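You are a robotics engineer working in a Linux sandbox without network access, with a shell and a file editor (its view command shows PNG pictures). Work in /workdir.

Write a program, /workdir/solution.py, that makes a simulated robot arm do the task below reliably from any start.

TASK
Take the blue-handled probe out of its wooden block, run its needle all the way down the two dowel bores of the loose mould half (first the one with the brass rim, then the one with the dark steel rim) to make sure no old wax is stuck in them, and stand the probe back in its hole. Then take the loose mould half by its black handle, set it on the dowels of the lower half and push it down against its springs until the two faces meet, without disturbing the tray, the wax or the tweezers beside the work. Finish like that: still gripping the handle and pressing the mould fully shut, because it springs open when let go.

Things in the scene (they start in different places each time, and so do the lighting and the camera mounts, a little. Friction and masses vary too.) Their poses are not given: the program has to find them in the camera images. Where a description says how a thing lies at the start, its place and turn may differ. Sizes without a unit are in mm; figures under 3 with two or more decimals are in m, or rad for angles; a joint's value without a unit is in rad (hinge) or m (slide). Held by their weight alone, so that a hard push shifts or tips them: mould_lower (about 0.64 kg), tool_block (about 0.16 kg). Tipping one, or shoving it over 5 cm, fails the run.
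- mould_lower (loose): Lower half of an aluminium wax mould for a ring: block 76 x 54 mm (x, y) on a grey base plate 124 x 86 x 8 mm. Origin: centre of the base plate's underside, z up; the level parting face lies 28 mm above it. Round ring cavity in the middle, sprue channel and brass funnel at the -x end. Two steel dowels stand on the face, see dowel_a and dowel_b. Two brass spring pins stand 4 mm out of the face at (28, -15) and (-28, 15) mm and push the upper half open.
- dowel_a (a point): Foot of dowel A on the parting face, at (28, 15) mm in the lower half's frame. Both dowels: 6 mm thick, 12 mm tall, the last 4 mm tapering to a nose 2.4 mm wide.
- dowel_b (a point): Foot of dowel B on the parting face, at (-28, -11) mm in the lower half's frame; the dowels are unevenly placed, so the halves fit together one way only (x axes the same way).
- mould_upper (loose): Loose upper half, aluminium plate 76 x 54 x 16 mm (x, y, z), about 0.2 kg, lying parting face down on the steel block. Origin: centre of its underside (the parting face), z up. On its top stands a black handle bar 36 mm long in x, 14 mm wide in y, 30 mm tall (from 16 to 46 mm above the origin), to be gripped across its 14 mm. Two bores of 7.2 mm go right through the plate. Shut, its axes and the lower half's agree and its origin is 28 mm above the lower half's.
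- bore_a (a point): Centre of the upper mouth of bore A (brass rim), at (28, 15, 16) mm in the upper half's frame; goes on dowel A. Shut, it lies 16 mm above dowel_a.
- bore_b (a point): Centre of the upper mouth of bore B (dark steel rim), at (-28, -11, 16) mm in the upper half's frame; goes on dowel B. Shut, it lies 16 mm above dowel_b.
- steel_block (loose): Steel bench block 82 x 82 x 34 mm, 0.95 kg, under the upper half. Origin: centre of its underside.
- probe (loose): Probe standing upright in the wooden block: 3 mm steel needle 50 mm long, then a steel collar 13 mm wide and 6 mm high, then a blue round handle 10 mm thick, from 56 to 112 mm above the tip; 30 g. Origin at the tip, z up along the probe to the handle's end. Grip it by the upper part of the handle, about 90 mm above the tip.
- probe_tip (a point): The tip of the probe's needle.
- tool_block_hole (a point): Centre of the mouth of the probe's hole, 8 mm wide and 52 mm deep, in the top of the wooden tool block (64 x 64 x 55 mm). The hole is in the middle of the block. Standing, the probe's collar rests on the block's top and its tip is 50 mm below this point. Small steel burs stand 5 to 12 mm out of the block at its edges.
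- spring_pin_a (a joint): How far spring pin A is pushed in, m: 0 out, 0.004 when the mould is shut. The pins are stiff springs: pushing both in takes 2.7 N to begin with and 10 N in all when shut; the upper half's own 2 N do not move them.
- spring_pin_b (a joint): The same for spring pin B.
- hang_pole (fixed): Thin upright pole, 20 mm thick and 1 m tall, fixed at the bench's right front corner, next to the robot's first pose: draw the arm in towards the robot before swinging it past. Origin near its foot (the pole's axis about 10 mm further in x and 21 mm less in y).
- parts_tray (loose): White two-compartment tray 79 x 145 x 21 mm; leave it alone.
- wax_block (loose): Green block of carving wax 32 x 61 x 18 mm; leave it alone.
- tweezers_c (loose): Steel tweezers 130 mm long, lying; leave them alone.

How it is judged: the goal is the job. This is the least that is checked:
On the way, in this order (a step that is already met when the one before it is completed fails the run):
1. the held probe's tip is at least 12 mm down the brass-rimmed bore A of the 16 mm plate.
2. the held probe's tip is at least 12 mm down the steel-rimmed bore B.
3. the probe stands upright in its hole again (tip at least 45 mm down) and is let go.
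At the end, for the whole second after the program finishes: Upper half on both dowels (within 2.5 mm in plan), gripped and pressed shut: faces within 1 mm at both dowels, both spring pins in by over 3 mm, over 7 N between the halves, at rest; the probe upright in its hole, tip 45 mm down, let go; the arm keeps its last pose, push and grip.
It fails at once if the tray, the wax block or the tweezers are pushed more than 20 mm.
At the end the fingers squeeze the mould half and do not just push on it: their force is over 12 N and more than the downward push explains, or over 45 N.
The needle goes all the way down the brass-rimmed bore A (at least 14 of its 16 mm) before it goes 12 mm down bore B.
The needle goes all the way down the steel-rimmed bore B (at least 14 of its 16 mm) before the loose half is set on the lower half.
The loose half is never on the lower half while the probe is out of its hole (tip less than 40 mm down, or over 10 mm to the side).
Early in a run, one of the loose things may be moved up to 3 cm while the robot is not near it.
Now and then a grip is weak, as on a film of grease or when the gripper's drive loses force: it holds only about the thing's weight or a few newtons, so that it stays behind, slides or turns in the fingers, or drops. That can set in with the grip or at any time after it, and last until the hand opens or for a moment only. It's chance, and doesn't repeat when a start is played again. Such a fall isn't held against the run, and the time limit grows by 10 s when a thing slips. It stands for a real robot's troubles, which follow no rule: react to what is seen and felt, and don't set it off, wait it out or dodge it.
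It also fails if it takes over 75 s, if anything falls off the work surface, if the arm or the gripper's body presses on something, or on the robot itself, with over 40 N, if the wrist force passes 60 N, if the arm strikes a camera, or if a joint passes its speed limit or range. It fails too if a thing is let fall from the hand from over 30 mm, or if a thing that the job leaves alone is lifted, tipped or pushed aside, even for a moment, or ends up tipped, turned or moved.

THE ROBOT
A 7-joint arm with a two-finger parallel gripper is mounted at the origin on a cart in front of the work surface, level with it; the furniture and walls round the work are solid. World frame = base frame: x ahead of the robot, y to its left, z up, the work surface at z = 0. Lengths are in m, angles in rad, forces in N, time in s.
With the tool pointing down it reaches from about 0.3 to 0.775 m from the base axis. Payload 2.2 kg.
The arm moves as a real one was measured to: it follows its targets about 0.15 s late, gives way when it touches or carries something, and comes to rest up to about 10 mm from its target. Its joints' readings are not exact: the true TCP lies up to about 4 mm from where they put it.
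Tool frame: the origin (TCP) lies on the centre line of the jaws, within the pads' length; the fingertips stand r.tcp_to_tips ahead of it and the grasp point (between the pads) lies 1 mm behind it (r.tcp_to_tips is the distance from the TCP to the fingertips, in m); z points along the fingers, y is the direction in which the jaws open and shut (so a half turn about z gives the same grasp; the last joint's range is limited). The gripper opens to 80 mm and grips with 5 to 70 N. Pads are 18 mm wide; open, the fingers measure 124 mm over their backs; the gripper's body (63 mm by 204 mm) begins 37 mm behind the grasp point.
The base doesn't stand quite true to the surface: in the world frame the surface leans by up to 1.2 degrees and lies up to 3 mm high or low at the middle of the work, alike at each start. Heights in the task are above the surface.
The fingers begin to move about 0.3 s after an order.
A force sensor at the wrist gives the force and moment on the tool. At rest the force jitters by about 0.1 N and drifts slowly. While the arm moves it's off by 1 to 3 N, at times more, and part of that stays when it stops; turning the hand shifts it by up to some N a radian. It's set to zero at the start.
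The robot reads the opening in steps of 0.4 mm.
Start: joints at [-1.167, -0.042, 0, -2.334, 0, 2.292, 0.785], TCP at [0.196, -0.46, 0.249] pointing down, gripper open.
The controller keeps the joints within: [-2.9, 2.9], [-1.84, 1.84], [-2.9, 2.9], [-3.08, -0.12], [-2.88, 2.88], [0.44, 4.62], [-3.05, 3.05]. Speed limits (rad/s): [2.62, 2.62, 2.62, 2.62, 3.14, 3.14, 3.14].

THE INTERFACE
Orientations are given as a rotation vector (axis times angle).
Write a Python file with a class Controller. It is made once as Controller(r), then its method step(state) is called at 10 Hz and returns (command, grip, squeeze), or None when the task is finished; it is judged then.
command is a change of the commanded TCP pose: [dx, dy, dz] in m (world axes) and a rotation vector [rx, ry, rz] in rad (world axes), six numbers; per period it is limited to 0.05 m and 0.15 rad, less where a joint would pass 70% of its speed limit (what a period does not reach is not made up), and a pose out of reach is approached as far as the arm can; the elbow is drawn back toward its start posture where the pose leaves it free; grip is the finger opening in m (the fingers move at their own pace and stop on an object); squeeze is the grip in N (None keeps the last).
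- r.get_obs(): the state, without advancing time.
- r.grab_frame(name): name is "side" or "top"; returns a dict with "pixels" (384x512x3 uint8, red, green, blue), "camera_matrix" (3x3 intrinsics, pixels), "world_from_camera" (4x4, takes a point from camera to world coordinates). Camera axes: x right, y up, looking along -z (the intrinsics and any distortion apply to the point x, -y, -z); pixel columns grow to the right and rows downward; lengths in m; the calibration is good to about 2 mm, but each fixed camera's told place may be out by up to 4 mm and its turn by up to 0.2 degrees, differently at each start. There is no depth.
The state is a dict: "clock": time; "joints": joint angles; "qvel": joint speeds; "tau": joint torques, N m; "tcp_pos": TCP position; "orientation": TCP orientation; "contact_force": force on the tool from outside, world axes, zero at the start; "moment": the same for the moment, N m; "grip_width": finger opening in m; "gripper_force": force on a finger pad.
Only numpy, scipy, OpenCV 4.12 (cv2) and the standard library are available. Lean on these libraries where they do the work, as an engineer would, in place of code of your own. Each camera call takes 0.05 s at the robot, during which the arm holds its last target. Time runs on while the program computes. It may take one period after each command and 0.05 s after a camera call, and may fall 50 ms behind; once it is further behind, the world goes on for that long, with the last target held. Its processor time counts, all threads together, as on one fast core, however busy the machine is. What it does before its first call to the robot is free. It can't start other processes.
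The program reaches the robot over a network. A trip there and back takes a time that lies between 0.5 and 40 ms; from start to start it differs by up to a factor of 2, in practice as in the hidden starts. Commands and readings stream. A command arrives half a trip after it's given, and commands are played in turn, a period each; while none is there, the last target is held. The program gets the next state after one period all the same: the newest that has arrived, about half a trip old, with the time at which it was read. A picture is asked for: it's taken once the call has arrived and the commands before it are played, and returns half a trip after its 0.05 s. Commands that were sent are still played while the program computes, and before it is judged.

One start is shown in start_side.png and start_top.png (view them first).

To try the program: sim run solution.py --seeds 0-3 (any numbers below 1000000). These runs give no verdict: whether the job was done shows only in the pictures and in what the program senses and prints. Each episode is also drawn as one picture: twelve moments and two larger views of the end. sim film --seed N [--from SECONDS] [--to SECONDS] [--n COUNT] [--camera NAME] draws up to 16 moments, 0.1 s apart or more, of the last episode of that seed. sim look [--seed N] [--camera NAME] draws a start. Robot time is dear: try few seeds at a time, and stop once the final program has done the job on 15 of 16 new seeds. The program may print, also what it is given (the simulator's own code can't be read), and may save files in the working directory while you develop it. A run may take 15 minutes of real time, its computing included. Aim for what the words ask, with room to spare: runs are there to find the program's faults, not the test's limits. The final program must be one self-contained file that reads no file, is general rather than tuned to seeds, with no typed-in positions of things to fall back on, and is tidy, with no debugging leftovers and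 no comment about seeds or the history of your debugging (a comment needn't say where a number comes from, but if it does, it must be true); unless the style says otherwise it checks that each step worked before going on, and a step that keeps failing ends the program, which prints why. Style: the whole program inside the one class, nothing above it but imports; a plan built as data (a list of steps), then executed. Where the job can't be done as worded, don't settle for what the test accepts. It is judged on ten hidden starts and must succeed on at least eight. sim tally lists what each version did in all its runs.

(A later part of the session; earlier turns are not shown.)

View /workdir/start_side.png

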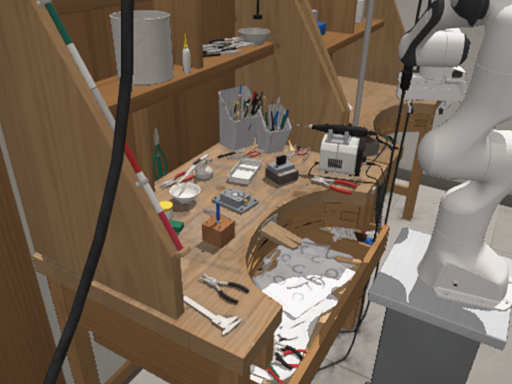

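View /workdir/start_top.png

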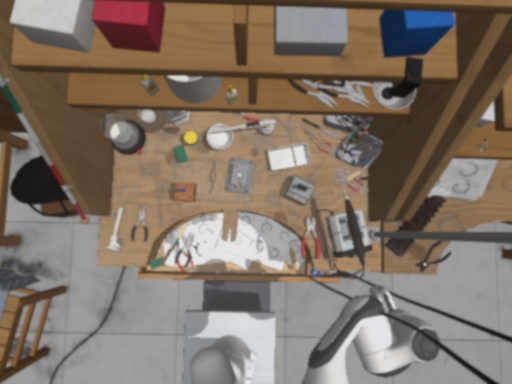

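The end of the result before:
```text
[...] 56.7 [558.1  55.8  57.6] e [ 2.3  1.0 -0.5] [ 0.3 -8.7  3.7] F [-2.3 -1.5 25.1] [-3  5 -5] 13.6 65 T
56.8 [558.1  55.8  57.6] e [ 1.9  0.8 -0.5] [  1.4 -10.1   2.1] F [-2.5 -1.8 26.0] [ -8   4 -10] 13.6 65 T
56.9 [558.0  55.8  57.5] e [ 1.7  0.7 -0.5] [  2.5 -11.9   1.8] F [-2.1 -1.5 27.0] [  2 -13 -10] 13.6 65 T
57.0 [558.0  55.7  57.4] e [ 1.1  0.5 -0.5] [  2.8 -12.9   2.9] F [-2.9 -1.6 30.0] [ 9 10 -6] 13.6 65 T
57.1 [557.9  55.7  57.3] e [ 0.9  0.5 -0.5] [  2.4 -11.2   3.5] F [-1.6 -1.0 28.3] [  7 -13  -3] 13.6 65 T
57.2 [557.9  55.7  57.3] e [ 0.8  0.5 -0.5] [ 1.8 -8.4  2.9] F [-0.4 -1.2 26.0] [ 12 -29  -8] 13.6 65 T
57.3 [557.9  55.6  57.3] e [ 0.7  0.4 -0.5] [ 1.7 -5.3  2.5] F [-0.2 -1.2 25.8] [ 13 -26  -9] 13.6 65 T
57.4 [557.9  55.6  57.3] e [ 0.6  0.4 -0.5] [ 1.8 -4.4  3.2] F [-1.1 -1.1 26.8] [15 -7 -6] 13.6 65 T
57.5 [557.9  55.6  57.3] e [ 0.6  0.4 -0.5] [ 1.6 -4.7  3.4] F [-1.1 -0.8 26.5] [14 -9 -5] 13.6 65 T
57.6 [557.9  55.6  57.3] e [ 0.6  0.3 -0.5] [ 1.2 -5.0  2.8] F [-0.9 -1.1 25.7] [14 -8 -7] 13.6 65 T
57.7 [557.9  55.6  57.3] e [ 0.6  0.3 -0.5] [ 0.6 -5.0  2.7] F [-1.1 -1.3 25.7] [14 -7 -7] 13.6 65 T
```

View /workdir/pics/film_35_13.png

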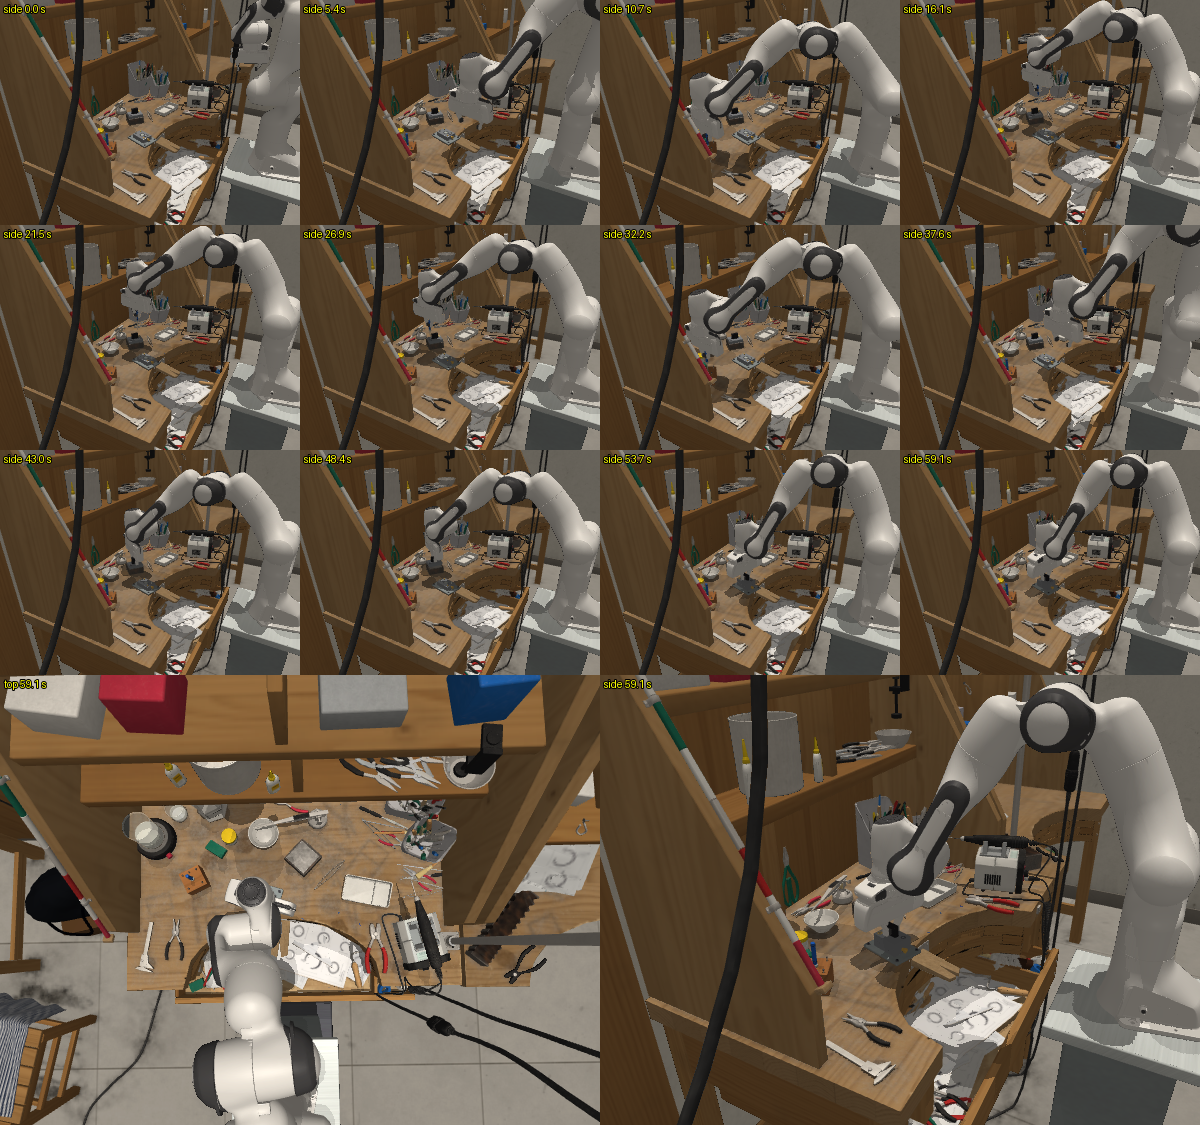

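```bash
cd /workdir && cat > dev/e10.py <<'E'
from ed import edit
edit([
('1.15, 1.7, 0.35]','1.15, 1.7, 0.48]'),
('''            if (yield from self.lift(self.hole(), self.NEEDLE + 0.045, 0.1, self.NEEDLE - 0.015)):
                self.probe_in_block = False
                return
        raise self.Failed("the grip stays weak")
''','''            if (yield from self.lift(self.hole(), self.NEEDLE + 0.045, 0.1)):
                self.probe_in_block = False
                return
            yield from self.set_down(self.hole())
        raise self.Failed("the grip does not hold")
'''),
(('''            if (yield from self.lift(self.part("upper")''','    def set_half'),
'''            if (yield from self.lift(self.part("upper"), 0.016, 0.06)):
                yield from self.wait(2)
                if not self.weak and self.load(4) < -0.4 * self.WEIGHT["upper"]:
                    return
                self.say("the half is not firmly in the hand")
            yield from self.set_down(self.part("upper"))
            self.loosen("upper", [0.0005, 0.0005, 0.005, 0])
        raise self.Failed("the grip does not hold")

'''),
(('    def lift(','    def open_fingers'),
'''    def lift(self, seat, height, speed):
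        """Lifts the thing just gripped. Stops, and returns False, if the grip goes weak near the seat."""
        for _ in self.move(self.raised(self.aim, height), speed=speed):
            if self.weak and self.height_above(seat) < 0.035:
                self.aim = self.raised(self.aim, self.hand()[2, 3] - self.aim[2, 3])
                return False
            yield
        return True

    def set_down(self, seat):
        yield from self.move(self.raised(self.hand_for(seat), -0.001), speed=0.06)
        yield from self.wait(4)
        yield from self.release()

'''),
('''            error = self.working_error(self.aim)
            if (period >= 1 and np.linalg.norm(error * [1, 1, 0.4]) < tolerance
''','''            error = np.r_[self.working_error(self.aim), self.difference(self.aim, self.hand())[5]]
            if (period >= 1 and np.linalg.norm(error * [1, 1, 0.4, 0.03 * (self.held == "upper")]) < tolerance
'''),
])
E
cd dev && python3 e10.py && cd .. && cat > dev/f2.py <<'E'

_B2=Controller
class Controller(_B2):
    """fault injection: 3.5 mm error at bore A, half dropped in transit"""
    done=set();n=0
    def once(s,k):
        if k in s.done:return False
        s.done.add(k);return True
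    def step(s,st):
        o=super().step(st)
        if o is None:return o
        if s.held=='upper':
            d=np.linalg.norm((s.hand()-s.half_stand)[:2,3])
            if d>.015 and s.once('drop'):s.n=3
        if s.n:s.n-=1;return o[0],.03,o[2]
        return o
    def feel(s,seat,mouth,force,missed=()):
        if mouth==s.PLATE and s.once('bore'):
            s.x[s.at['held'][:2]]+=[.0025,.0025]
            yield from s.carry(seat,.058)
        return (yield from super().feel(seat,mouth,force,missed))
E
cat solution.py dev/hook.py dev/f2.py > dev/fault.py; sim run dev/fault.py --seeds 14
```

```text
seed 14: ran (73.11 s, 2.97 s of it while the program computed)
  peaks (forces smoothed over 0.04 s; joint_speed as a share of its limit): {'wrist_N': 5.07, 'joint_speed': 0.52}
  printed:
    log 2824778
            low fit side head -0.3 [ 0.61  0.35  1.27  0.   -0.  ]
      0.3 s  find the parts: done
      4.1 s  swing to the bench: done
      4.9 s  the lower has moved
            low fit side head -0.36 [ 0.61  0.34  1.29 -0.   -0.01]
           9.5 #1 fuse_seat  [-0.09 -0.79 -0.56  1.5  -0.08] -> [ 0.04 -0.03 -0.    0.91 -0.34]
     10.8 s  take the probe: done
           yielded 0.1 h -1.1
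           17.4 #3 fuse_seat  [ 0.24  0.26 -0.73  1.48 -2.92] -> [ 0.04  0.35 -0.12  1.39 -1.29]
     18.5 s  clear bore A: done
           yielded 0.3 h -0.6
           23.6 #5 fuse_seat  [ 0.55  0.42 -0.51 -0.2  -6.18] -> [ 0.34  0.36 -0.21  1.36 -5.44]
     24.7 s  clear bore B: done
           yielded 0.1 h 0.4
     31.5 s  stand the probe back: done
            low fit side head -0.32 [ 0.61  0.34  1.28  0.   -0.  ]
     39.0 s  take the loose half: done
     40.0 s  the grip has gone weak
     40.5 s  set it on the dowels: it has slipped out of the fingers
     43.7 s  the upper has moved
           43.7 #8 refresh ('top', 'upper', 0.48) [ 0.59 -0.23  0.38  0.96] -> [ 0.04 -0.09 -0.01  0.11]
           43.7 #8 refresh ('side', 'upper', 0.55) [-1.09  0.17 -0.04  0.76] -> [-0.48  0.08  0.12  0.41]
            low fit side head -0.34 [ 0.61  0.34  1.28  0.   -0.  ]
     49.0 s  take the loose half: no proper grip
            low fit top upper 0.28 [ 0.64  0.07  4.41 -0.02  0.    0.08]
            low fit side head -0.35 [ 0.61  0.34  1.27  0.   -0.  ]
     56.8 s  take the loose half: no proper grip
            low fit top upper 0.27 [ 0.64  0.07  4.41 -0.02  0.    0.08]
            low fit side head -0.36 [ 0.61  0.34  1.27  0.   -0.  ]
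     64.3 s  take the loose half: no proper grip
            low fit top upper 0.28 [ 0.64  0.07  4.41 -0.02  0.    0.08]
            low fit side head -0.36 [ 0.61  0.34  1.28  0.   -0.  ]
     71.8 s  take the loose half: no proper grip
     71.8 s  giving up: 'take the loose half' failed 4 times
    F [ 0.01  0.16 -0.14] cop [ 93.3  328.27] h 40.2 surface [-0.51 12.74 -1.3 ] joints [ 1.67 -1.1   1.62  0.36 -0.56  0.47 -0.  ] held [  -0.56    0.      0.29   -0.      0.29 3141.59]
seed 14 drawn, picture: /workdir/pics/film_36_14.png
1 run
```

```bash
cd /workdir && python3 dev/tr.py 2824778 39.8 41.6 46.5 49.3; python3 dev/ov.py 2824778:8:upper 2824778:9:upper
```

View /workdir/pics/ov.png

```text
39.8 [608.7  25.1  89.4] e [  2.8 -35.0   0.8] [  7.7  -1.9 384.1] F [ 0.5 -0.7 -0.2] [-3 -2  1] 13.6 65 
39.9 [609.0  11.3  89.4] e [  3.1 -34.9   0.8] [  7.2  -1.9 386.9] F [ 0.1  1.0 -2.2] [-3 -2  1] 13.6 65 
40.0 [609.5  -1.6  89.9] e [  3.1 -35.8   0.3] [  7.2  -0.4 387.4] F [ 0.6  1.1 -0.1] [-1  1  1] 16.3 0 
40.1 [610.9 -14.4  91.6] e [  2.2 -36.7  -1.4] [  7.6   2.0 387.3] F [-0.2 -0.2  0.3] [ 0 -4  0] 25.3 0 
40.2 [611.0 -27.8  92.8] e [  2.7 -36.9  -2.6] [  9.4  -1.3 387.3] F [-2.4 -2.0  1.0] [-1 -2  1] 29.5 0 
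40.3 [611.5 -41.7  93.2] e [  2.8 -36.7  -3.0] [  9.8  -0.7 387.5] F [-2.1  1.4 -0.2] [-1 -6  1] 27.2 0 
40.4 [611.7 -55.7  92.7] e [  3.2 -36.5  -2.5] [  9.6   0.7 387.8] F [-0.2 -0.3 -1.8] [-2 -3  1] 18.5 0 
40.5 [612.0 -69.4  92.2] e [ 0.0  0.0 14.6] [-0.0 -0.0 -0.0] F [-1.0  1.1  0.7] [-2 -8  0] 8.3 0 
40.6 [612.1 -82.8  92.3] e [-0.0 13.4 29.2] [   0.6   -4.5 -123.5] F [-1.0  0.8 -0.2] [-1 -3  1] 1.1 0 
40.7 [612.4 -90.3  94.3] e [-0.4 20.9 41.8] [  -3.0   -4.9 -188.2] F [-0.3 -4.0 -1.1] [-43  -6  -3] 0.4 0 
40.8 [614.0 -80.1 102.8] e [-2.0 10.7 48.0] [  -5.0   -3.4 -155.6] F [-1.8 -0.9 -2.3] [ 1 -3  5] 0.4 0 
40.9 [615.9 -68.6 119.3] e [-3.9 -0.9 46.1] [ -3.4  -1.3 -79.0] F [0.9 2.8 0.2] [14 -8  0] 3.4 0 
41.0 [615.7 -66.1 138.4] e [-3.7 -3.4 41.6] [  1.0  -0.4 -20.9] F [-0.7  0.9  1.6] [ 8 -5 -1] 12.1 0 
41.1 [614.1 -69.6 155.6] e [-7.0  5.6 24.4] [  3.5  -0.0 -27.7] F [-0.5  0.3  0.9] [-3 -3 -1] 21.9 0 
41.2 [612.7 -72.3 170.2] e [-15.2  19.1   9.8] [  4.3   0.3 -80.2] F [ 0.3 -0.2 -0.7] [-7 -3  0] 32.1 0 
41.3 [612.1 -71.0 181.4] e [-29.0  34.1  -1.4] [   2.2    7.4 -157.0] F [ 0.7 -0.0  1.4] [ -8 -11   3] 42.0 0 
41.4 [606.5 -64.3 182.6] e [-42.8  49.1  -2.6] [  -1.3    3.9 -234.1] F [ 1.0 -0.6 -0.8] [-11  -7   1] 51.8 0 
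41.5 [596.9 -51.2 178.2] e [-52.6  57.8   1.8] [  -5.4   -5.8 -294.1] F [ 0.5 -0.1 -1.5] [-9 -8  1] 62.0 0 
46.6 [607.9  79.1  65.2] e [0.9 0.7 0.4] [5.0 0.9 4.3] F [-0.2 -0.1 -0.2] [0 0 0] 49.9 0 
46.7 [609.1  79.3  66.3] e [-0.4  0.5 -0.7] [4.7 2.6 4.3] F [ 0.1 -0.2 -0.1] [ 0 -2  1] 49.9 0 
46.8 [609.2  79.3  66.4] e [-0.5  0.5 -0.8] [4.7 2.8 4.3] F [-0.2 -0.5 -0.3] [0 1 1] 49.9 0 
46.9 [609.2  79.3  66.4] e [-0.5  0.5 -0.8] [4.7 2.7 4.2] F [ 0.1 -0.0 -0.1] [1 0 0] 49.9 0 
47.0 [609.2  79.3  66.3] e [-0.4  0.5 -0.7] [4.7 2.6 4.2] F [ 0.1 -0.2 -0.0] [2 0 1] 49.9 0 
47.1 [609.2  79.3  66.3] e [-0.4  0.5 -0.7] [4.8 2.6 3.9] F [-0.2 -0.1 -0.3] [1 0 0] 49.9 0 
47.2 [609.2  79.3  66.3] e [-0.4  0.5 -0.7] [4.8 2.6 3.5] F [-0.1 -0.1 -0.3] [1 1 1] 49.9 0 
47.3 [609.2  79.3  66.3] e [-0.4  0.5 -0.8] [4.8 2.6 3.5] F [ 0.2 -0.0  0.1] [ 0  0 -1] 49.9 0 
47.4 [609.2  79.3  66.3] e [-0.4  0.5 -0.8] [4.7 2.6 3.5] F [ 0.2 -0.1  0.4] [0 0 0] 49.9 0 
47.5 [609.1  79.3  66.3] e [-0.4  0.5 -0.7] [4.7 2.6 3.5] F [0.1 0.1 0.1] [-1  0  0] 49.9 0 
47.6 [609.1  79.4  66.3] e [-0.4  0.4 -0.8] [4.7 2.6 3.2] F [ 0.2 -0.3  0.3] [0 0 0] 49.9 0 
47.7 [609.1  79.5  66.3] e [-0.4  0.3 -0.7] [4.6 2.6 2.8] F [ 0.2 -0.0  0.3] [0 0 0] 47.2 0 
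47.8 [609.1  79.6  66.3] e [-0.4  0.2 -0.7] [4.5 2.6 2.7] F [ 0.1 -0.1  0.3] [-1  0  0] 38.2 0 
47.9 [609.1  79.6  66.3] e [-0.4  0.2 -0.7] [4.5 2.6 2.7] F [0.0 0.0 0.3] [0 0 0] 28.4 0 
48.0 [609.1  79.6  66.3] e [-0.4  0.2 -0.8] [4.5 2.6 2.6] F [ 0.1 -0.0  0.4] [ 0 -1  0] 18.5 0 
48.1 [609.1  79.7  66.3] e [-0.4  0.2 -0.8] [4.5 2.6 2.6] F [ 0.1 -0.2  0.2] [0 1 0] 8.7 0 
48.2 [609.1  79.8  66.3] e [-0.3  0.1 -0.7] [4.4 2.5 2.2] F [-0.0 -0.1  0.1] [-1  0  0] 1.1 0 
48.3 [609.0  79.8  66.3] e [-0.3  0.0 -0.7] [4.3 2.4 1.8] F [ 0.2 -0.1  0.0] [0 0 0] 0.4 0 
48.4 [609.0  79.8  66.3] e [-0.3  0.0 -0.7] [4.3 2.4 1.8] F [-0.0 -0.1  0.2] [ 0 -1  0] 0.4 0 
48.5 [609.0  79.8  66.3] e [-0.3  0.0 -0.7] [4.3 2.4 1.8] F [0.0 0.0 0.2] [ 0 -1  0] 0.4 0 
48.6 [609.0  79.8  66.2] e [-0.2  0.0 -0.6] [4.4 2.3 1.8] F [0.0 0.0 0.3] [0 0 0] 0.4 0 
48.7 [609.0  79.8  66.2] e [-0.2  0.0 -0.7] [4.4 2.3 1.8] F [ 0.2 -0.0  0.4] [-1  0 -1] 3.4 0 
48.8 [608.9  79.8  66.2] e [-0.2  0.0 -0.6] [4.4 2.2 1.7] F [-0.1  0.0  0.4] [ 0 -1  0] 12.1 0 
48.9 [608.8  79.8  66.1] e [-0.1  0.0 -0.5] [4.4 2.0 1.7] F [ 0.2 -0.3  0.2] [0 0 0] 21.9 0 
49.0 [608.8  79.8  66.1] e [-0.0  0.0 13.8] [4.4 1.9 1.3] F [ 0.2 -0.0  0.3] [-1  0  0] 32.1 0 
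49.1 [608.8  79.8  66.1] e [-0.0 -0.0 28.1] [4.4 1.9 1.0] F [0.2 0.0 0.1] [-1 -1  0] 42.0 0 
49.2 [609.1  79.9  66.9] e [-0.3 -0.0 41.6] [4.2 2.9 1.0] F [ 0.3  0.1 -1.2] [0 1 0] 48.8 0 
49.3 [610.1  80.0  75.2] e [-1.3 -0.2 47.6] [4.2 4.0 0.9] F [ 0.6  0.2 -1.6] [-1  2  0] 49.9 0
```

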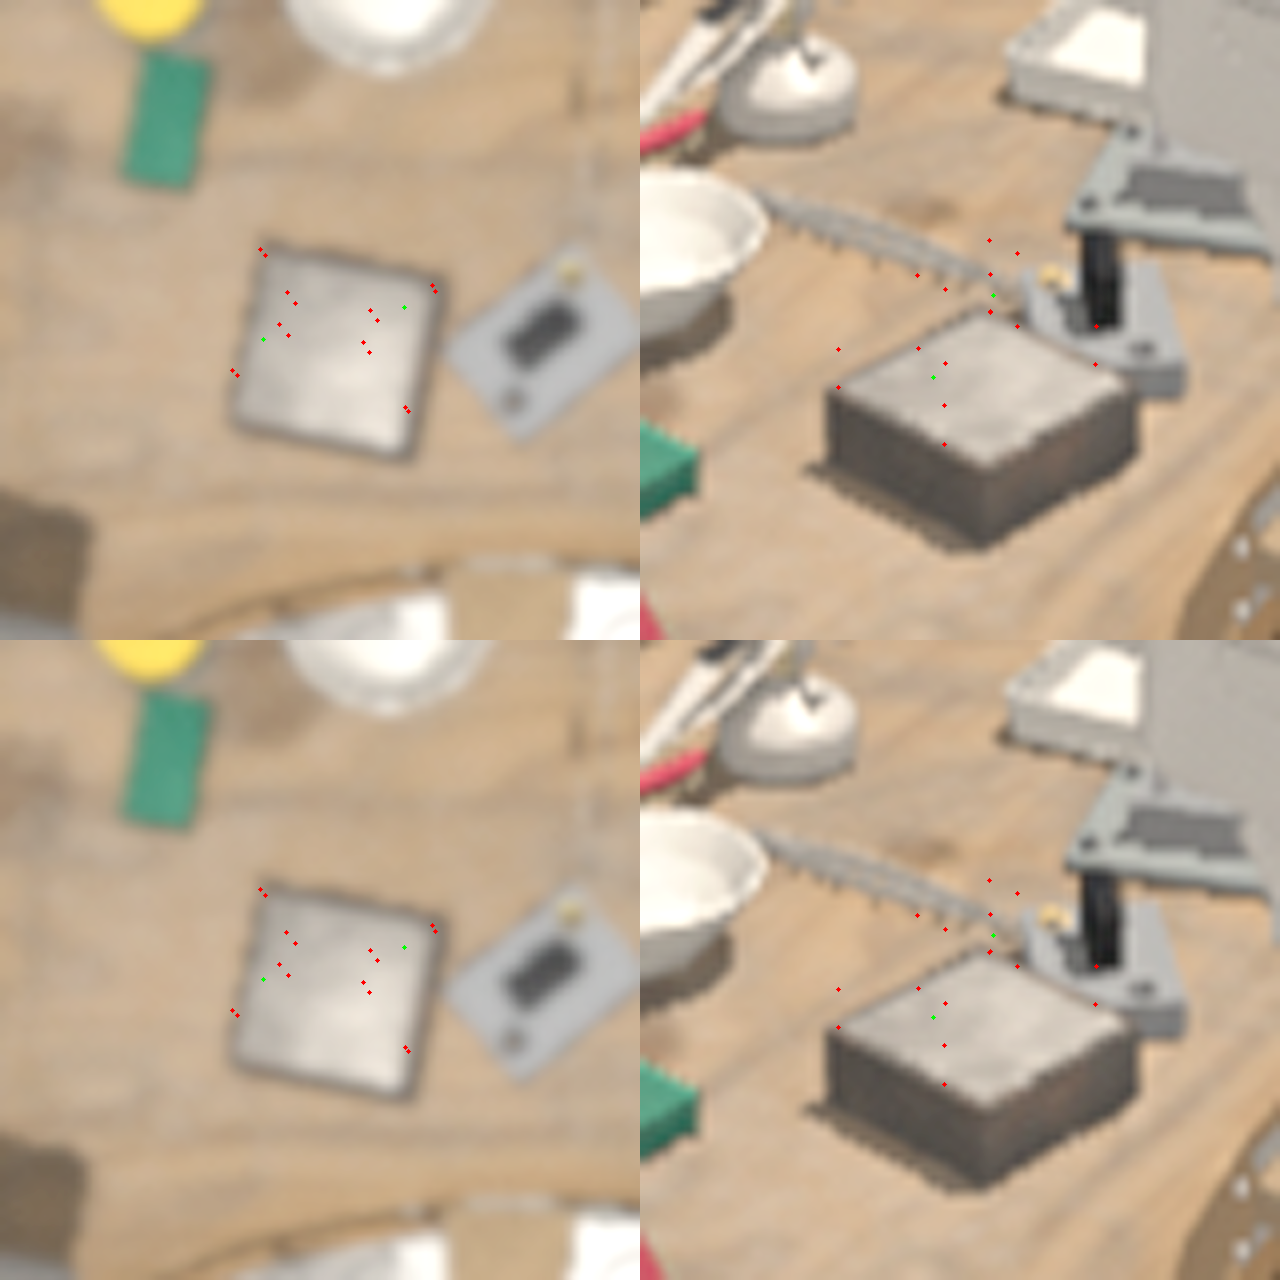

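```bash
cd /workdir && cat > dev/e11.py <<'E'
from ed import edit
edit([
('''            if not self.refresh(name):
                self.find(name)
        self.renew_backdrop()''','''            handled = name == "upper" and self.half_stand is not None
            if handled or not self.refresh(name):
                self.find(name)
        self.renew_backdrop()'''),
('''        self.opening = 0.05
        yield from self.move(self.raised(grasp''','''        self.opening = 0.04
        yield from self.move(self.raised(grasp'''),
('''        self.opening = 0.05
        for _''','''        self.opening = 0.04
        for _'''),
])
E
cd dev && python3 e11.py && cd .. && cat > dev/fu.py <<'E'
from vw import *
import time
np.set_printoptions(precision=2,suppress=True,linewidth=200)
for a in sys.argv[1:]:
    n,i=a.split(':');log,ev=pickle.load(open(f'data/run{n}.pkl','rb'))
    c=load(ev[int(i)]);c.good_score=dict(upper=.45);c.half_stand=np.eye(4);old=c.value('upper').copy()
    f=c.fit_part
    def fp(*a):
        o=f(*a);print('    ',a[1],round(o[1],2),o[0]);return o
    c.fit_part=fp;t=time.time();c.find('upper');print(a,old*1e3,c.value('upper')*1e3,time.time()-t)
E
python3 dev/fu.py 2824778:8 2824778:7 2758659:8 2765664:7 2811948:7 2766072:7
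```

```text
     top 0.73 [ 0.6  -0.01  2.23]
     top 0.81 [ 0.6  -0.01  5.38]
     top 0.8 [ 0.6  -0.01  5.38]
     side 0.42 [0.59 0.01 5.34]
2824778:8 [ 607.96   79.86 4565.72   33.98] [ 603.53   -9.87 5382.19   17.  ] 0.22744178771972656
     top 0.61 [0.61 0.08 1.4 ]
     top 0.69 [0.61 0.08 4.55]
     top 0.69 [0.61 0.08 4.55]
     side 0.73 [0.62 0.06 4.58]
2824778:7 [ 607.     79.52 4554.83   33.98] [ 607.62   79.27 4570.21   33.72] 0.23450255393981934
     top 0.69 [ 0.57 -0.16  1.91]
     top 0.8 [ 0.57 -0.16  5.04]
     top 0.8 [ 0.57 -0.16  5.04]
2758659:8 [ 568.28 -157.37 5060.69   33.98] [ 570.89 -159.53 5042.23   17.  ] 0.1974785327911377
     top 0.66 [0.55 0.14 1.88]
     top 0.57 [0.55 0.14 5.02]
     top 0.66 [0.55 0.14 1.88]
     side 0.6 [0.57 0.11 1.88]
2765664:7 [ 550.93  132.62 1882.43   34.01] [ 550.94  132.66 1884.93   33.78] 0.22741341590881348
     top 0.72 [ 0.69 -0.06  0.86]
     top 0.82 [ 0.69 -0.06  4.02]
     top 0.81 [ 0.69 -0.06  4.02]
     side 0.67 [ 0.71 -0.09  4.01]
2811948:7 [ 691.58  -60.16 4021.95   33.99] [ 691.39  -60.   4022.26   34.09] 0.2587113380432129
     top 0.73 [ 0.56 -0.23  2.16]
     top 0.83 [ 0.56 -0.23  5.31]
     top 0.82 [ 0.56 -0.23  5.31]
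2766072:7 [ 559.41 -227.15 5288.47   34.03] [ 561.14 -228.43 5307.13   17.  ] 0.20610666275024414
```

```bash
cd /workdir && cat > dev/e12.py <<'E'
from ed import edit
edit([
(('''            elif name == "upper":
                on_steel''','            tries += [(*self.fit_part(name, "top"'),
'''            elif name == "upper" and self.half_stand is None:
                starts = [(self.STEEL, p + [side * np.sin(yaw), -side * np.cos(yaw), 0])
                          for _, p in starts for side in (-0.009, 0.009)]
            elif name == "upper":
                starts = [(self.ground(px, py), p) for _, p in starts]
'''),
('self.loosen(name, [0, 0, 0, 0.02])','self.loosen(name, [0, 0, 0, 0.004])'),
('''    def refresh(self, name):''','''    def ground(self, px, py):
        """The height at which the loose half would come to rest at this place."""
        for stand, height in ((self.half_stand, self.STEEL), (self.shut(), self.FACE + self.PIN)):
            if np.linalg.norm(stand[:2, 3] - [px, py]) < 0.045:
                return height
        return 0.0

    def refresh(self, name):'''),
])
E
cd dev && python3 e12.py && cd .. && sed -i "s/c.half_stand=np.eye(4)/c.half_stand=c.part('upper')/" dev/fu.py && python3 dev/fu.py 2824778:8 2824778:7 2758659:8 2765664:7 2811948:7 2766072:7 | grep -v "^  "; sed -i 's/\[.0025,.0025\]/[.004,.003]/' dev/f2.py; cat solution.py dev/hook.py dev/f2.py > dev/fault.py; sim run dev/fault.py --seeds 14 | grep -v "side head"
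```

```text
2824778:8 [ 607.96   79.86 4565.72   33.98] [ 605.88   -9.17 5386.31   -0.  ] 0.2302391529083252
2824778:7 [ 607.     79.52 4554.83   33.98] [ 607.6    79.24 4568.59   34.15] 0.25267910957336426
2758659:8 [ 568.28 -157.37 5060.69   33.98] [ 569.22 -157.99 5041.36   34.  ] 0.22130966186523438
2765664:7 [ 550.93  132.62 1882.43   34.01] [ 550.96  132.68 1875.97   34.04] 0.2860844135284424
2811948:7 [ 691.58  -60.16 4021.95   33.99] [ 691.38  -59.9  4022.21   34.21] 0.23575329780578613
2766072:7 [ 559.41 -227.15 5288.47   34.03] [ 559.35 -226.33 5307.33   34.  ] 0.2183380126953125
seed 14: ran (68.98 s, 2.4 s of it while the program computed)
  peaks (forces smoothed over 0.04 s; joint_speed as a share of its limit): {'wrist_N': 26.61, 'joint_speed': 0.51}
  printed:
    log 2837676
      0.3 s  find the parts: done
      4.1 s  swing to the bench: done
      4.9 s  the lower has moved
           9.5 #1 fuse_seat  [-0.15 -0.9  -0.51  1.89  0.2 ] -> [ 0.03 -0.03 -0.    1.07 -0.38]
     10.8 s  take the probe: done
           yielded 0.5 h 14.3
     17.1 s  missed the hole
           17.1 #3 fuse_seat  [ 0.36  0.18 -1.69 -0.34 -3.71] -> [-0.19  1.03 -0.33 -0.62 -2.35]
           yielded -0.0 h 16.1
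     19.2 s  missed the hole
           19.2 #4 fuse_seat  [-0.38 -2.19  0.08  0.5  -3.59] -> [-0.36 -2.21  0.04  0.52 -3.62]
           yielded -0.0 h 16.0
     20.9 s  missed the hole
           20.9 #5 fuse_seat  [ 2.32  0.03  0.    0.46 -4.16] -> [ 2.31  0.03  0.    0.46 -4.16]
           yielded 0.5 h 15.5
     23.1 s  missed the hole
           23.1 #6 fuse_seat  [-3.51 -0.45 -0.34 -0.33 -3.6 ] -> [-3.55 -0.38 -0.22 -0.35 -3.57]
           yielded -0.0 h 0.4
           26.1 #7 fuse_seat  [-3.14  2.57  0.33 -0.43 -2.81] -> [-1.98  1.28  0.13 -2.67  0.21]
     27.3 s  clear bore A: done
           yielded 0.3 h -0.5
           32.3 #9 fuse_seat  [ 0.39  0.48 -0.33  0.97 -3.5 ] -> [ 0.27  0.37 -0.15  2.13 -3.09]
     33.5 s  clear bore B: done
           yielded 0.9 h 49.5
     37.8 s  missed the hole
           37.8 #10 fuse_seat  [ 0.3  -0.52 -0.5  -0.62  3.2 ] -> [ 0.3  -0.55 -0.31 -0.81  2.93]
           yielded 0.0 h 0.8
     42.1 s  stand the probe back: done
     48.9 s  the grip has gone weak
     51.8 s  take the loose half: done
     52.8 s  the grip has gone weak
     53.3 s  set it on the dowels: it has slipped out of the fingers
     61.6 s  take the loose half: done
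           yielded 2.9 h 1.7
     66.2 s  set it on the dowels: done
     67.6 s  pressing with 25 N, squeezing with 65 N
     67.6 s  press the mould shut: done
    F [ 0.06 -0.07 25.09] cop [ 3.71 -9.39] h 0.5 surface [-0.52 11.75  1.47] joints [ 1.99 -0.8   1.4   0.13 -0.34  0.75 -0.03] held [  -0.22   -0.     -0.46    0.     -5.56 3141.59]
seed 14 drawn, picture: /workdir/pics/film_37_14.png
1 run
```

```bash
cd /workdir && cat > dev/e13.py <<'E'
from ed import edit
edit([
('''                self.fuse_seat(bottom, (0.0013, 0.0013, 0.0004))
''','''                self.say(f"the needle is at the bottom, {(self.PLATE - height) * 1e3:.1f} mm down")
                self.fuse_seat(bottom, (0.0013, 0.0013, 0.0004))
'''),
(('''        if pressed >= 10 and abs(height) < 0.0038''','''        if height > 0 and self.regripped'''),
'''        report = (f"{height * 1e3:.1f} mm from shut, pressing with {self.load(3):.0f} N, "
                  f"squeezing with {self.state['gripper_force']:.0f} N")
        if pressed >= 10 and abs(height) < 0.0038 and not self.weak:
            self.say(report)
            return
'''),
('raise self.Failed(why, "take the loose half")','raise self.Failed(report, "take the loose half")'),
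('raise self.Failed(why)','raise self.Failed(report)'),
])
E
cd dev && python3 e13.py && cd .. && python3 -m pyflakes solution.py 2>&1 | head; python3 - <<'E'
import re,ast
s=open('/workdir/solution.py').read();t=ast.parse(s)
print([type(n).__name__ for n in t.body],max(map(len,s.splitlines())),len(s.splitlines()))
c=t.body[-1]
names=[n.name for n in c.body if isinstance(n,ast.FunctionDef)]+re.findall(r'\b[A-Z][A-Z_]{2,}\b',s)+re.findall(r'self\.(\w+)',s)
for n in sorted(set(names)):
    if len(re.findall(r'\b'+n+r'\b',s))<2:print('once',n)
E
sed -n 120,400p solution.py; grep -n "#" solution.py | grep -v -- "-----"
```

```text
['Import', 'Import', 'ImportFrom', 'ClassDef'] 118 1048
once INTER_AREA
once TM_CCOEFF_NORMED
once WRIST_TO_TCP
    def find_parts(self):
        yield
        self.snap("top", "side")
        for name in ("lower", "block", "upper"):
            self.find(name)
        self.backdrop = self.frames["side"]["pixels"]

    def swing_in(self):
        """Draws the hand in, then swings it round inside the pole."""
        start = np.arctan2(self.aim[1, 3], self.aim[0, 3])
        end = self.lookout()
        arc = [self.pose(0.37 * np.cos(a), 0.37 * np.sin(a), self.aim[2, 3], yaw)
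               for a, yaw in zip(np.linspace(start, 0, 5)[1:4],
                                 np.linspace(self.yaw(self.aim), self.yaw(end), 5)[1:4])]
        yield from self.move(*arc, end, speed=0.35)

    def take_probe(self):
        self.probe_in_block = True
        yield from self.survey()
        if not self.probe_stands():
            raise self.Failed("the probe is not in its block")
        grasp = self.hole() @ self.pose(z=self.GRIP_HEIGHT["probe"])
        yield from self.move(self.raised(grasp, 0.06))
        for _ in range(3):
            yield from self.grip("probe", grasp)
            self.loosen("block", [0.0007, 0.0007, 0.01, 0])
            self.fuse_seat(self.hole, (0.0013, 0.0013, 0.0003), 0.012)
            self.loosen("held", [0, 0, 0.001, 0, 0, 0])
            if (yield from self.lift(self.hole(), self.NEEDLE + 0.045, 0.1)):
                self.probe_in_block = False
                return
            yield from self.set_down(self.hole())
        raise self.Failed("the grip does not hold")

    def clear_bore(self, bore):
        """Runs the needle down to the steel block; stopped by the plate, it tries nearby."""
        def bottom(x=None):
            return self.turned(self.part("upper", x) @ self.pose(*self.BORES[bore]), self.PROBE_YAW)
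        if bore in self.cleared:
            return
        hover = self.PLATE + 0.042
        yield from self.carry(bottom(), hover)
        self.snap("top", "side")
        self.see_cap()
        for _ in range(3):
            if not self.see_probe():
                break
            yield from self.carry(bottom(), hover)
            self.snap("top", "side")
        if not self.refresh("upper") and not self.looks_unmoved("upper"):
            yield from self.survey()
            yield from self.carry(bottom(), hover)
        missed = []
        while len(missed) < 5:
            felt = (yield from self.feel(bottom(), self.PLATE, 3.0, missed)) is not None
            self.snap("side")
            slipped = self.see_probe(self.height_above(bottom()) < self.PLATE / 2)
            height = self.height_above(bottom())
            if felt and abs(height) < 0.006 or slipped and abs(height) < 0.003:
                self.say(f"the needle is at the bottom, {(self.PLATE - height) * 1e3:.1f} mm down")
                self.fuse_seat(bottom, (0.0013, 0.0013, 0.0004))
                self.cleared.add(bore)
                break
            if abs(height - self.PLATE) > 0.005:
                break
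            yield from self.back_off(bottom, self.PLATE, 0.0005, missed)
        self.loosen("upper", [0.0003, 0.0003, 0.005, 0])
        yield from self.move(self.raised(self.aim, self.PLATE), speed=0.045, stop=False)
        yield from self.move(self.raised(self.aim, hover - self.height_above(bottom(), self.aim)), speed=0.12)
        if bore not in self.cleared:
            if missed:
                yield from self.survey()
            raise self.Failed(f"the needle stopped {height * 1e3:.1f} mm above the bottom")

    def return_probe(self):
        """By touch, since the bench's side panel may hide the block from the side camera."""
        yield from self.settle(0.002)
        self.snap("side")
        self.see_probe()
        yield from self.carry(self.hole(), self.NEEDLE + 0.025)
        missed = []
        while len(missed) < 3:
            yield from self.feel(self.hole(), self.NEEDLE, 3.0, missed)
            height = self.height_above(self.hole())
            if height < self.NEEDLE / 2:
                yield from self.release()
                self.probe_in_block = True
                self.loosen("upper", [0.001, 0.001, 0.02, 0])
                self.forget("upper")
                return
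            if abs(height - self.NEEDLE) > 0.004:
                break
            yield from self.back_off(self.hole, self.NEEDLE, 0.001, missed)
        yield from self.survey()
        raise self.Failed(f"the probe stopped {height * 1e3:.1f} mm too high")

    def take_half(self):
        yield from self.survey()
        if not self.probe_stands():
            raise self.Failed("the probe is not standing in its block", "take the probe")
        if self.half_stand is None:
            self.half_stand = self.part("upper")
        flip = self.choose_flip()
        grasp = self.part("upper") @ self.pose(z=self.GRIP_HEIGHT["upper"], yaw=flip)
        self.opening = 0.04
        yield from self.move(self.raised(grasp, self.aim[2, 3] - grasp[2, 3] - 0.04))
        self.regripped = False
        for _ in range(3):
            yield from self.grip("upper", grasp, flip)
            self.fuse_grasp_of_half()
            if (yield from self.lift(self.part("upper"), 0.016, 0.06)):
                yield from self.wait(2)
                if not self.weak and self.load(4) < -0.4 * self.WEIGHT["upper"]:
                    return
                self.say("the half is not firmly in the hand")
            yield from self.set_down(self.part("upper"))
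            self.loosen("upper", [0.0005, 0.0005, 0.005, 0])
        raise self.Failed("the grip does not hold")

    def set_half(self):
        """Lowers the half until it bears on the spring pins; stopped by the dowels, it tries nearby."""
        yield from self.carry(self.shut(), self.DOWEL + 0.022)
        self.snap("top")
        self.see_cap()
        missed = []
        while len(missed) < 5:
            yielded = yield from self.feel(self.shut(), self.DOWEL, 7.0, missed)
            if yielded is not None and 0.0018 < yielded < 0.0055:
                return
            if self.height_above(self.shut()) > self.PIN:
                self.push = 11.0
                yield from self.bear(8)
            height = self.height_above(self.shut())
            if height < self.PIN + 0.001:
                return
            if abs(height - self.DOWEL) > 0.005:
                break
            yield from self.back_off(self.shut, self.DOWEL, 0.005, missed)
        yield from self.put_half_back()
        raise self.Failed(f"it stopped {height * 1e3:.1f} mm above the lower half", "take the loose half")

    def press_shut(self):
        """Presses with a regulated force, rolling with the half until its face lies flat."""
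        self.touching, pressed = True, 0
        for _ in range(40):
            self.push = np.clip(self.push + 0.2 * (self.PRESS - self.load()), 0, 1.5 * self.PRESS)
            force, moment = np.split(np.mean(self.forces[-2:], axis=0) - self.rest, 2)
            moment += np.cross([0, 0, self.TCP_TO_SENSOR + self.GRIP_HEIGHT["upper"]], force)
            turn = 0.006 * (moment - np.clip(moment, -0.3, 0.3)) * [1, 1, 0]
            self.aim = self.hand_for(self.shifted(self.aim @ self.in_hand(), np.r_[0, 0, 0, turn]))
            yield from self.bear(1)
            pressed += abs(self.load() - self.PRESS) < 0.15 * self.PRESS
            if pressed >= 10 or self.weak:
                break
        height = self.height_above(self.shut())
        report = (f"{height * 1e3:.1f} mm from shut, pressing with {self.load(3):.0f} N, "
                  f"squeezing with {self.state['gripper_force']:.0f} N")
        if pressed >= 10 and abs(height) < 0.0038 and not self.weak:
            self.say(report)
            return
        if height > 0 and self.regripped and not self.weak:
            yield from self.put_half_back()
            raise self.Failed(report, "take the loose half")
        yield from self.regrip_on_dowels()
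        raise self.Failed(report)

    # ------------------------------------------------------------------ skills

    def lookout(self):
        """A hand pose near the tool block from which both cameras see all the parts."""
        return self.pose(0.38, 0.6 * self.part("block")[1, 3], self.TRAVEL_HEIGHT if self.held else 0.18,
                         self.PROBE_YAW)

    def survey(self):
        goal = self.lookout()
        if not self.held:
            self.opening = 0.08
        if np.linalg.norm(goal[:2, 3] - self.aim[:2, 3]) > 0.01:
            yield from self.move(self.raised(self.aim, goal[2, 3] - self.aim[2, 3]), speed=0.15, stop=False)
        yield from self.move(goal)
        yield from self.settle(0.002)
        self.snap("top", "side")
        self.see_cap()
        for name in ("lower", "upper", "block"):
            handled = name == "upper" and self.half_stand is not None
            if handled or not self.refresh(name):
                self.find(name)
        self.renew_backdrop()

    def choose_flip(self):
        """Which way round to grip the handle: the one that keeps the last joint in range."""
        def cost(flip):
            a, b = (self.last_joint(self.part(name) @ self.pose(yaw=flip))
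                    for name in ("upper", "lower"))
            beyond = max(abs(a), abs(b), 2.85) - 2.85
            return 50 * beyond + abs(a - self.state["joints"][6]) + abs(a - b)
        return min((0.0, np.pi), key=cost)

    def grip(self, name, grasp, flip=0.0):
        """Closes the fingers at `grasp`; opens and closes them again if they do not squeeze."""
        yield from self.move(grasp, speed=0.1)
        yield from self.settle()
        self.rest = np.mean(self.forces[-3:], axis=0)
        for _ in range(2):
            self.opening = 0.0
            for period in range(16):
                yield
                firm = self.state["gripper_force"] > 0.8 * self.SQUEEZE
                if period > 3 and (firm or self.state["grip_width"] < 0.003):
                    break
            if firm or self.state["grip_width"] < 0.003:
                break
            self.say("the fingers do not squeeze")
            yield from self.open_fingers()
        yield
        if not firm or abs(self.state["grip_width"] - self.GRIP_WIDTH[name]) > 0.004:
            yield from self.open_fingers()
            raise self.Failed("no proper grip", self.TAKE_STEP[name])
        self.held, self.weak = name, False
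        self.reset("held", [0, 0, 0, 0, 0, flip], [0.008, 0.0002, 0.008, 0.003, 0.05, 0.004])

    def check_grip(self):
        """Notices a grip that is lost, or so weak that the thing may be sliding."""
        name = self.held
        if not name:
            return
        if self.state["grip_width"] < self.GRIP_WIDTH[name] - 0.004:
            self.held, self.push, self.opening, self.aim = None, 0.0, 0.08, self.hand()
            raise self.Failed("it has slipped out of the fingers", self.TAKE_STEP[name])
        was_weak, self.weak = self.weak, self.state["gripper_force"] < 0.7 * self.SQUEEZE
        if self.weak:
            self.loosen("held", [0.0001, 0, 0.003, 0, 0.003, 0])
            if not was_weak:
                self.say("the grip has gone weak")

    def lift(self, seat, height, speed):
        """Lifts the thing just gripped. Stops, and returns False, if the grip goes weak near the seat."""
        for _ in self.move(self.raised(self.aim, height), speed=speed):
            if self.weak and self.height_above(seat) < 0.035:
                self.aim = self.raised(self.aim, self.hand()[2, 3] - self.aim[2, 3])
                return False
            yield
        return True

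    def set_down(self, seat):
        yield from self.move(self.raised(self.hand_for(seat), -0.001), speed=0.06)
        yield from self.wait(4)
        yield from self.release()

    def open_fingers(self):
        self.opening = 0.04
        for _ in range(12):
            yield
            if self.state["grip_width"] > 0.028:
                break

    def release(self):
        self.held, self.push, self.aim = None, 0.0, self.hand()
        yield from self.open_fingers()

    def put_half_back(self):
        yield from self.carry(self.half_stand, 0.028)
        yield from self.feel(self.half_stand, 0.0, 4.0)
        yield from self.release()

    def regrip_on_dowels(self):
        flip = np.pi * round(self.value("held")[5] / np.pi)
        yield from self.release()
        yield from self.grip("upper", self.shut() @ self.pose(z=self.PIN + self.GRIP_HEIGHT["upper"], yaw=flip), flip)
        self.fuse_seat(lambda x: self.raised(self.shut(x), self.PIN), (0.0005, 0.0005, 0.0003), 0.003)
        self.regripped = True

    def carry(self, seat, height):
        """Brings the held thing to `height` above its seat, travelling at the higher level."""
        goal = self.raised(self.hand_for(seat), height)
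        level = max(goal[2, 3], self.aim[2, 3])
        if np.linalg.norm(goal[:2, 3] - self.aim[:2, 3]) > 0.08 and self.held == "probe":
            level = max(level, self.TRAVEL_HEIGHT)
        yield from self.move(*[self.raised(T, level - T[2, 3]) for T in (self.aim, goal)], goal, speed=0.22)
        yield from self.settle(0.001)

24:    # The parts (m).
35:    # The arm: links as (a, d, twist in quarter turns), and its impedance and joint friction.
44:    PROBE_YAW = 1.35    # jaws along the bench's side panel, and across the side camera's view
47:    # The filter's state: name -> prior standard deviations.
48:    PRIORS = {"top": [0.0025] * 3 + [0.002] * 3,       # camera shift and turn
50:              "surface": [0.002, 0.012, 0.012],        # height and lean
51:              "joints": [0.002] * 7,                   # errors of the readings
52:              "lower": [0.05, 0.05, 0.5, 0.0001],      # x, y, turn, height above the surface
55:              "held": [0.0] * 6}                       # shift and turn in the fingers
1034:            if name == "lower":     # a grey plate, not as bright as the tray
1038:            elif name == "upper":   # a dark bar on a grey plate
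1041:            else:                   # a square, redder than the bench
```

```bash
cd /workdir && python3 - <<'E'
import sys;sys.path.insert(0,'dev')
from ed import edit
edit([('WRIST_TO_TCP, TCP_TO_CAP, TCP_TO_SENSOR = 0.2096, 0.285, 0.21','TCP_TO_CAP, TCP_TO_SENSOR = 0.285, 0.21'),
('if height < self.NEEDLE / 2:','if height < self.NEEDLE / 3:'),
('''        yield from self.grip("upper", self.shut() @ self.pose(z=self.PIN + self.GRIP_HEIGHT["upper"], yaw=flip), flip)
''','''        grasp = self.shut() @ self.pose(z=self.PIN + self.GRIP_HEIGHT["upper"], yaw=flip)
        yield from self.grip("upper", grasp, flip)
''')])
E
sim run solution.py --seeds 100-103 | grep -v "find the parts: done\|swing to\|clear bore .: done"
```

```text
seed 100: ran (45.88 s, 1.97 s of it while the program computed)
  peaks (forces smoothed over 0.04 s; joint_speed as a share of its limit): {'wrist_N': 23.55, 'joint_speed': 0.48}
  printed:
      5.1 s  the lower has moved
     10.9 s  take the probe: done
     16.9 s  the needle is at the bottom, 17.9 mm down
     23.0 s  the needle is at the bottom, 16.4 mm down
     31.2 s  stand the probe back: done
     38.6 s  take the loose half: done
     43.1 s  set it on the dowels: done
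     44.5 s  -0.9 mm from shut, pressing with 25 N, squeezing with 65 N
     44.5 s  press the mould shut: done
seed 101: ran (49.76 s, 1.71 s of it while the program computed)
  peaks (forces smoothed over 0.04 s; joint_speed as a share of its limit): {'wrist_N': 26.32, 'joint_speed': 0.44}
  printed:
      4.9 s  the lower has moved
     10.7 s  take the probe: done
     18.6 s  the needle is at the bottom, 18.7 mm down
     24.2 s  the needle is at the bottom, 16.6 mm down
     34.0 s  stand the probe back: done
     41.9 s  take the loose half: done
     46.9 s  set it on the dowels: done
     48.4 s  -0.9 mm from shut, pressing with 25 N, squeezing with 65 N
     48.4 s  press the mould shut: done
seed 102: ran (43.83 s, 1.77 s of it while the program computed)
  peaks (forces smoothed over 0.04 s; joint_speed as a share of its limit): {'wrist_N': 26.38, 'joint_speed': 0.43}
  printed:
      4.9 s  the lower has moved
     10.4 s  take the probe: done
     15.5 s  the needle is at the bottom, 16.4 mm down
     21.5 s  the needle is at the bottom, 16.4 mm down
     29.2 s  stand the probe back: done
     36.6 s  take the loose half: done
     41.0 s  set it on the dowels: done
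     42.5 s  -0.5 mm from shut, pressing with 26 N, squeezing with 65 N
     42.5 s  press the mould shut: done
seed 103: ran (49.48 s, 1.64 s of it while the program computed)
  peaks (forces smoothed over 0.04 s; joint_speed as a share of its limit): {'wrist_N': 27.5, 'joint_speed': 0.37}
  printed:
      4.9 s  the lower has moved
     10.5 s  take the probe: done
     16.4 s  the needle is at the bottom, 17.9 mm down
     22.4 s  the needle is at the bottom, 16.3 mm down
     30.4 s  stand the probe back: done
     37.9 s  take the loose half: done
     42.5 s  set it on the dowels: done
     46.6 s  press the mould shut: 4.7 mm from shut, pressing with 26 N, squeezing with 65 N
     48.1 s  -0.7 mm from shut, pressing with 27 N, squeezing with 65 N
     48.1 s  press the mould shut: done
seed 100 drawn, picture: /workdir/pics/film_41_100.png
seed 101 drawn, picture: /workdir/pics/film_41_101.png
seed 102 drawn, picture: /workdir/pics/film_41_102.png
seed 103 drawn, picture: /workdir/pics/film_41_103.png
4 run
```

```bash
cd /workdir && sim film --seed 103 --from 37 --to 49.4 --n 12 --camera side; cat > dev/ends.py <<'E'
import sys,cv2,glob,os,numpy as np
t=[]
for s in sys.argv[1:]:
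    f=max(glob.glob(f'pics/film_*_{s}.png'),key=os.path.getmtime);im=cv2.imread(f)[675:]
    a=cv2.resize(im[110:270,140:420],None,fx=1.6,fy=1.6,interpolation=cv2.INTER_CUBIC)
    b=cv2.resize(im[190:318,780:1020],None,fx=2,fy=2,interpolation=cv2.INTER_CUBIC)
    r=np.hstack([a,b]);r=(255*(r/255)**.7).astype(np.uint8);cv2.putText(r,s,(4,18),0,.7,(0,255,255),2);t.append(r)
cv2.imwrite('pics/ends.png',np.vstack(t))
E
ls -t pics | head -3
```

```text
picture: /workdir/pics/part_0_103.png
part_0_103.png
film_41_103.png
film_41_102.png
```

View /workdir/pics/part_0_103.png

```bash
cd /workdir && python3 dev/ends.py 100 101 102 103
```

View /workdir/pics/ends.png

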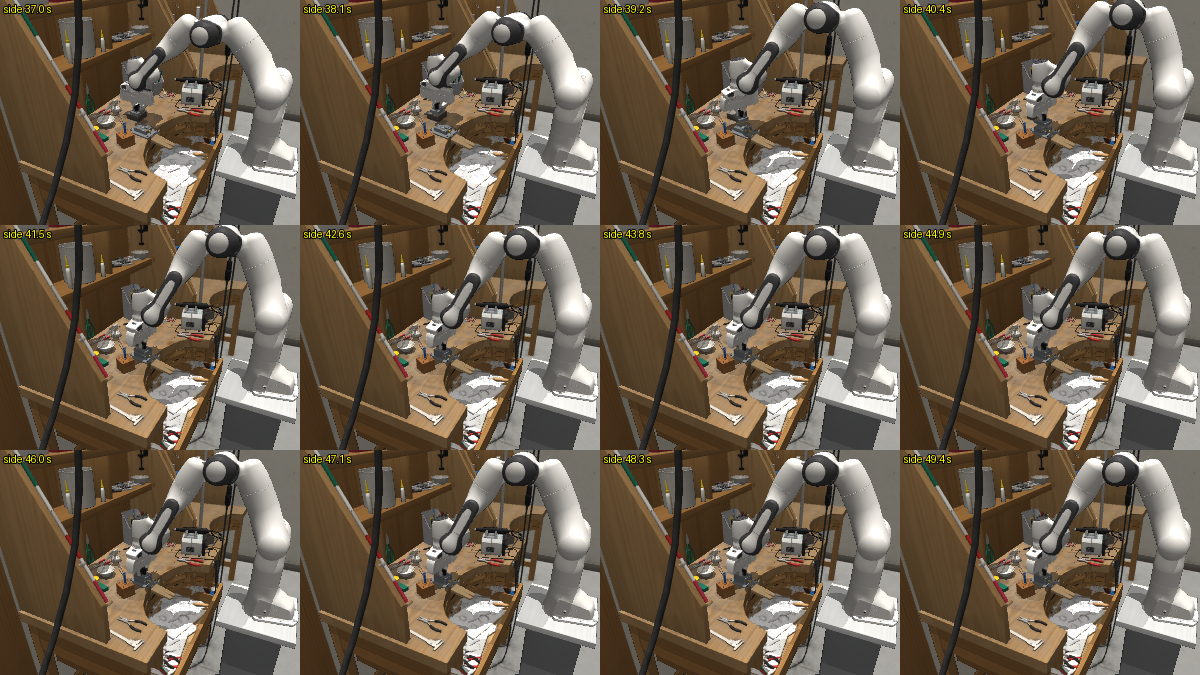

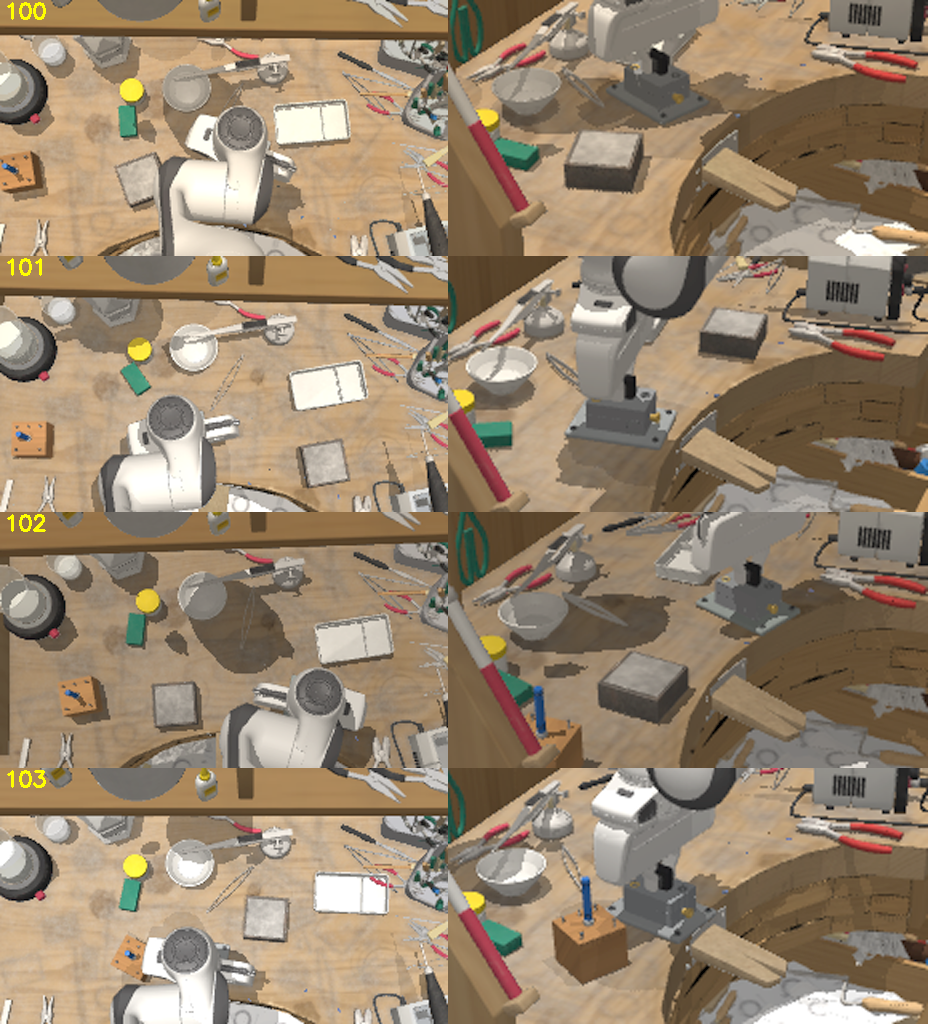

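```bash
cd /workdir && cat dev/off.py; sim look --help 2>&1 | head -20; time sim look --seed 103 --camera top; python3 -c "
import cv2,glob;print([(f,cv2.imread(f).shape) for f in glob.glob('pics/*103*')])"
```

```text
import sys,pickle,time;sys.path.insert(0,'.')
from solution import *
np.set_printoptions(precision=2,suppress=True,linewidth=200)
st=pickle.load(open('data/exp1.pkl','rb'))[0][0][1]
class R:
    def __init__(s,d):s.d=d
    def get_obs(s):return st
    def grab_frame(s,c):return s.d[c][0]
if __name__=='__main__':
  for k in range(15):
    c=Controller(R(pickle.load(open(f'data/g{k}.pkl','rb'))));t=time.process_time()
    list(c.find_parts());print(k,round(time.process_time()-t,2),*[c.value(n)[:3]*[1e3,1e3,57.3] for n in('lower','upper','block')],c.value('surface')*1e3,len(c.seen),c.probe_stands())
usage: sim look [-h] [--seed SEED] [--camera CAMERA]

options:
  -h, --help       show this help message and exit
  --seed SEED
  --camera CAMERA
picture: /workdir/pics/look_26.png
[('pics/film_41_103.png', (1125, 1200, 3)), ('pics/part_0_103.png', (675, 1200, 3))]

real	0m1.248s
user	0m0.028s
sys	0m0.008s
```

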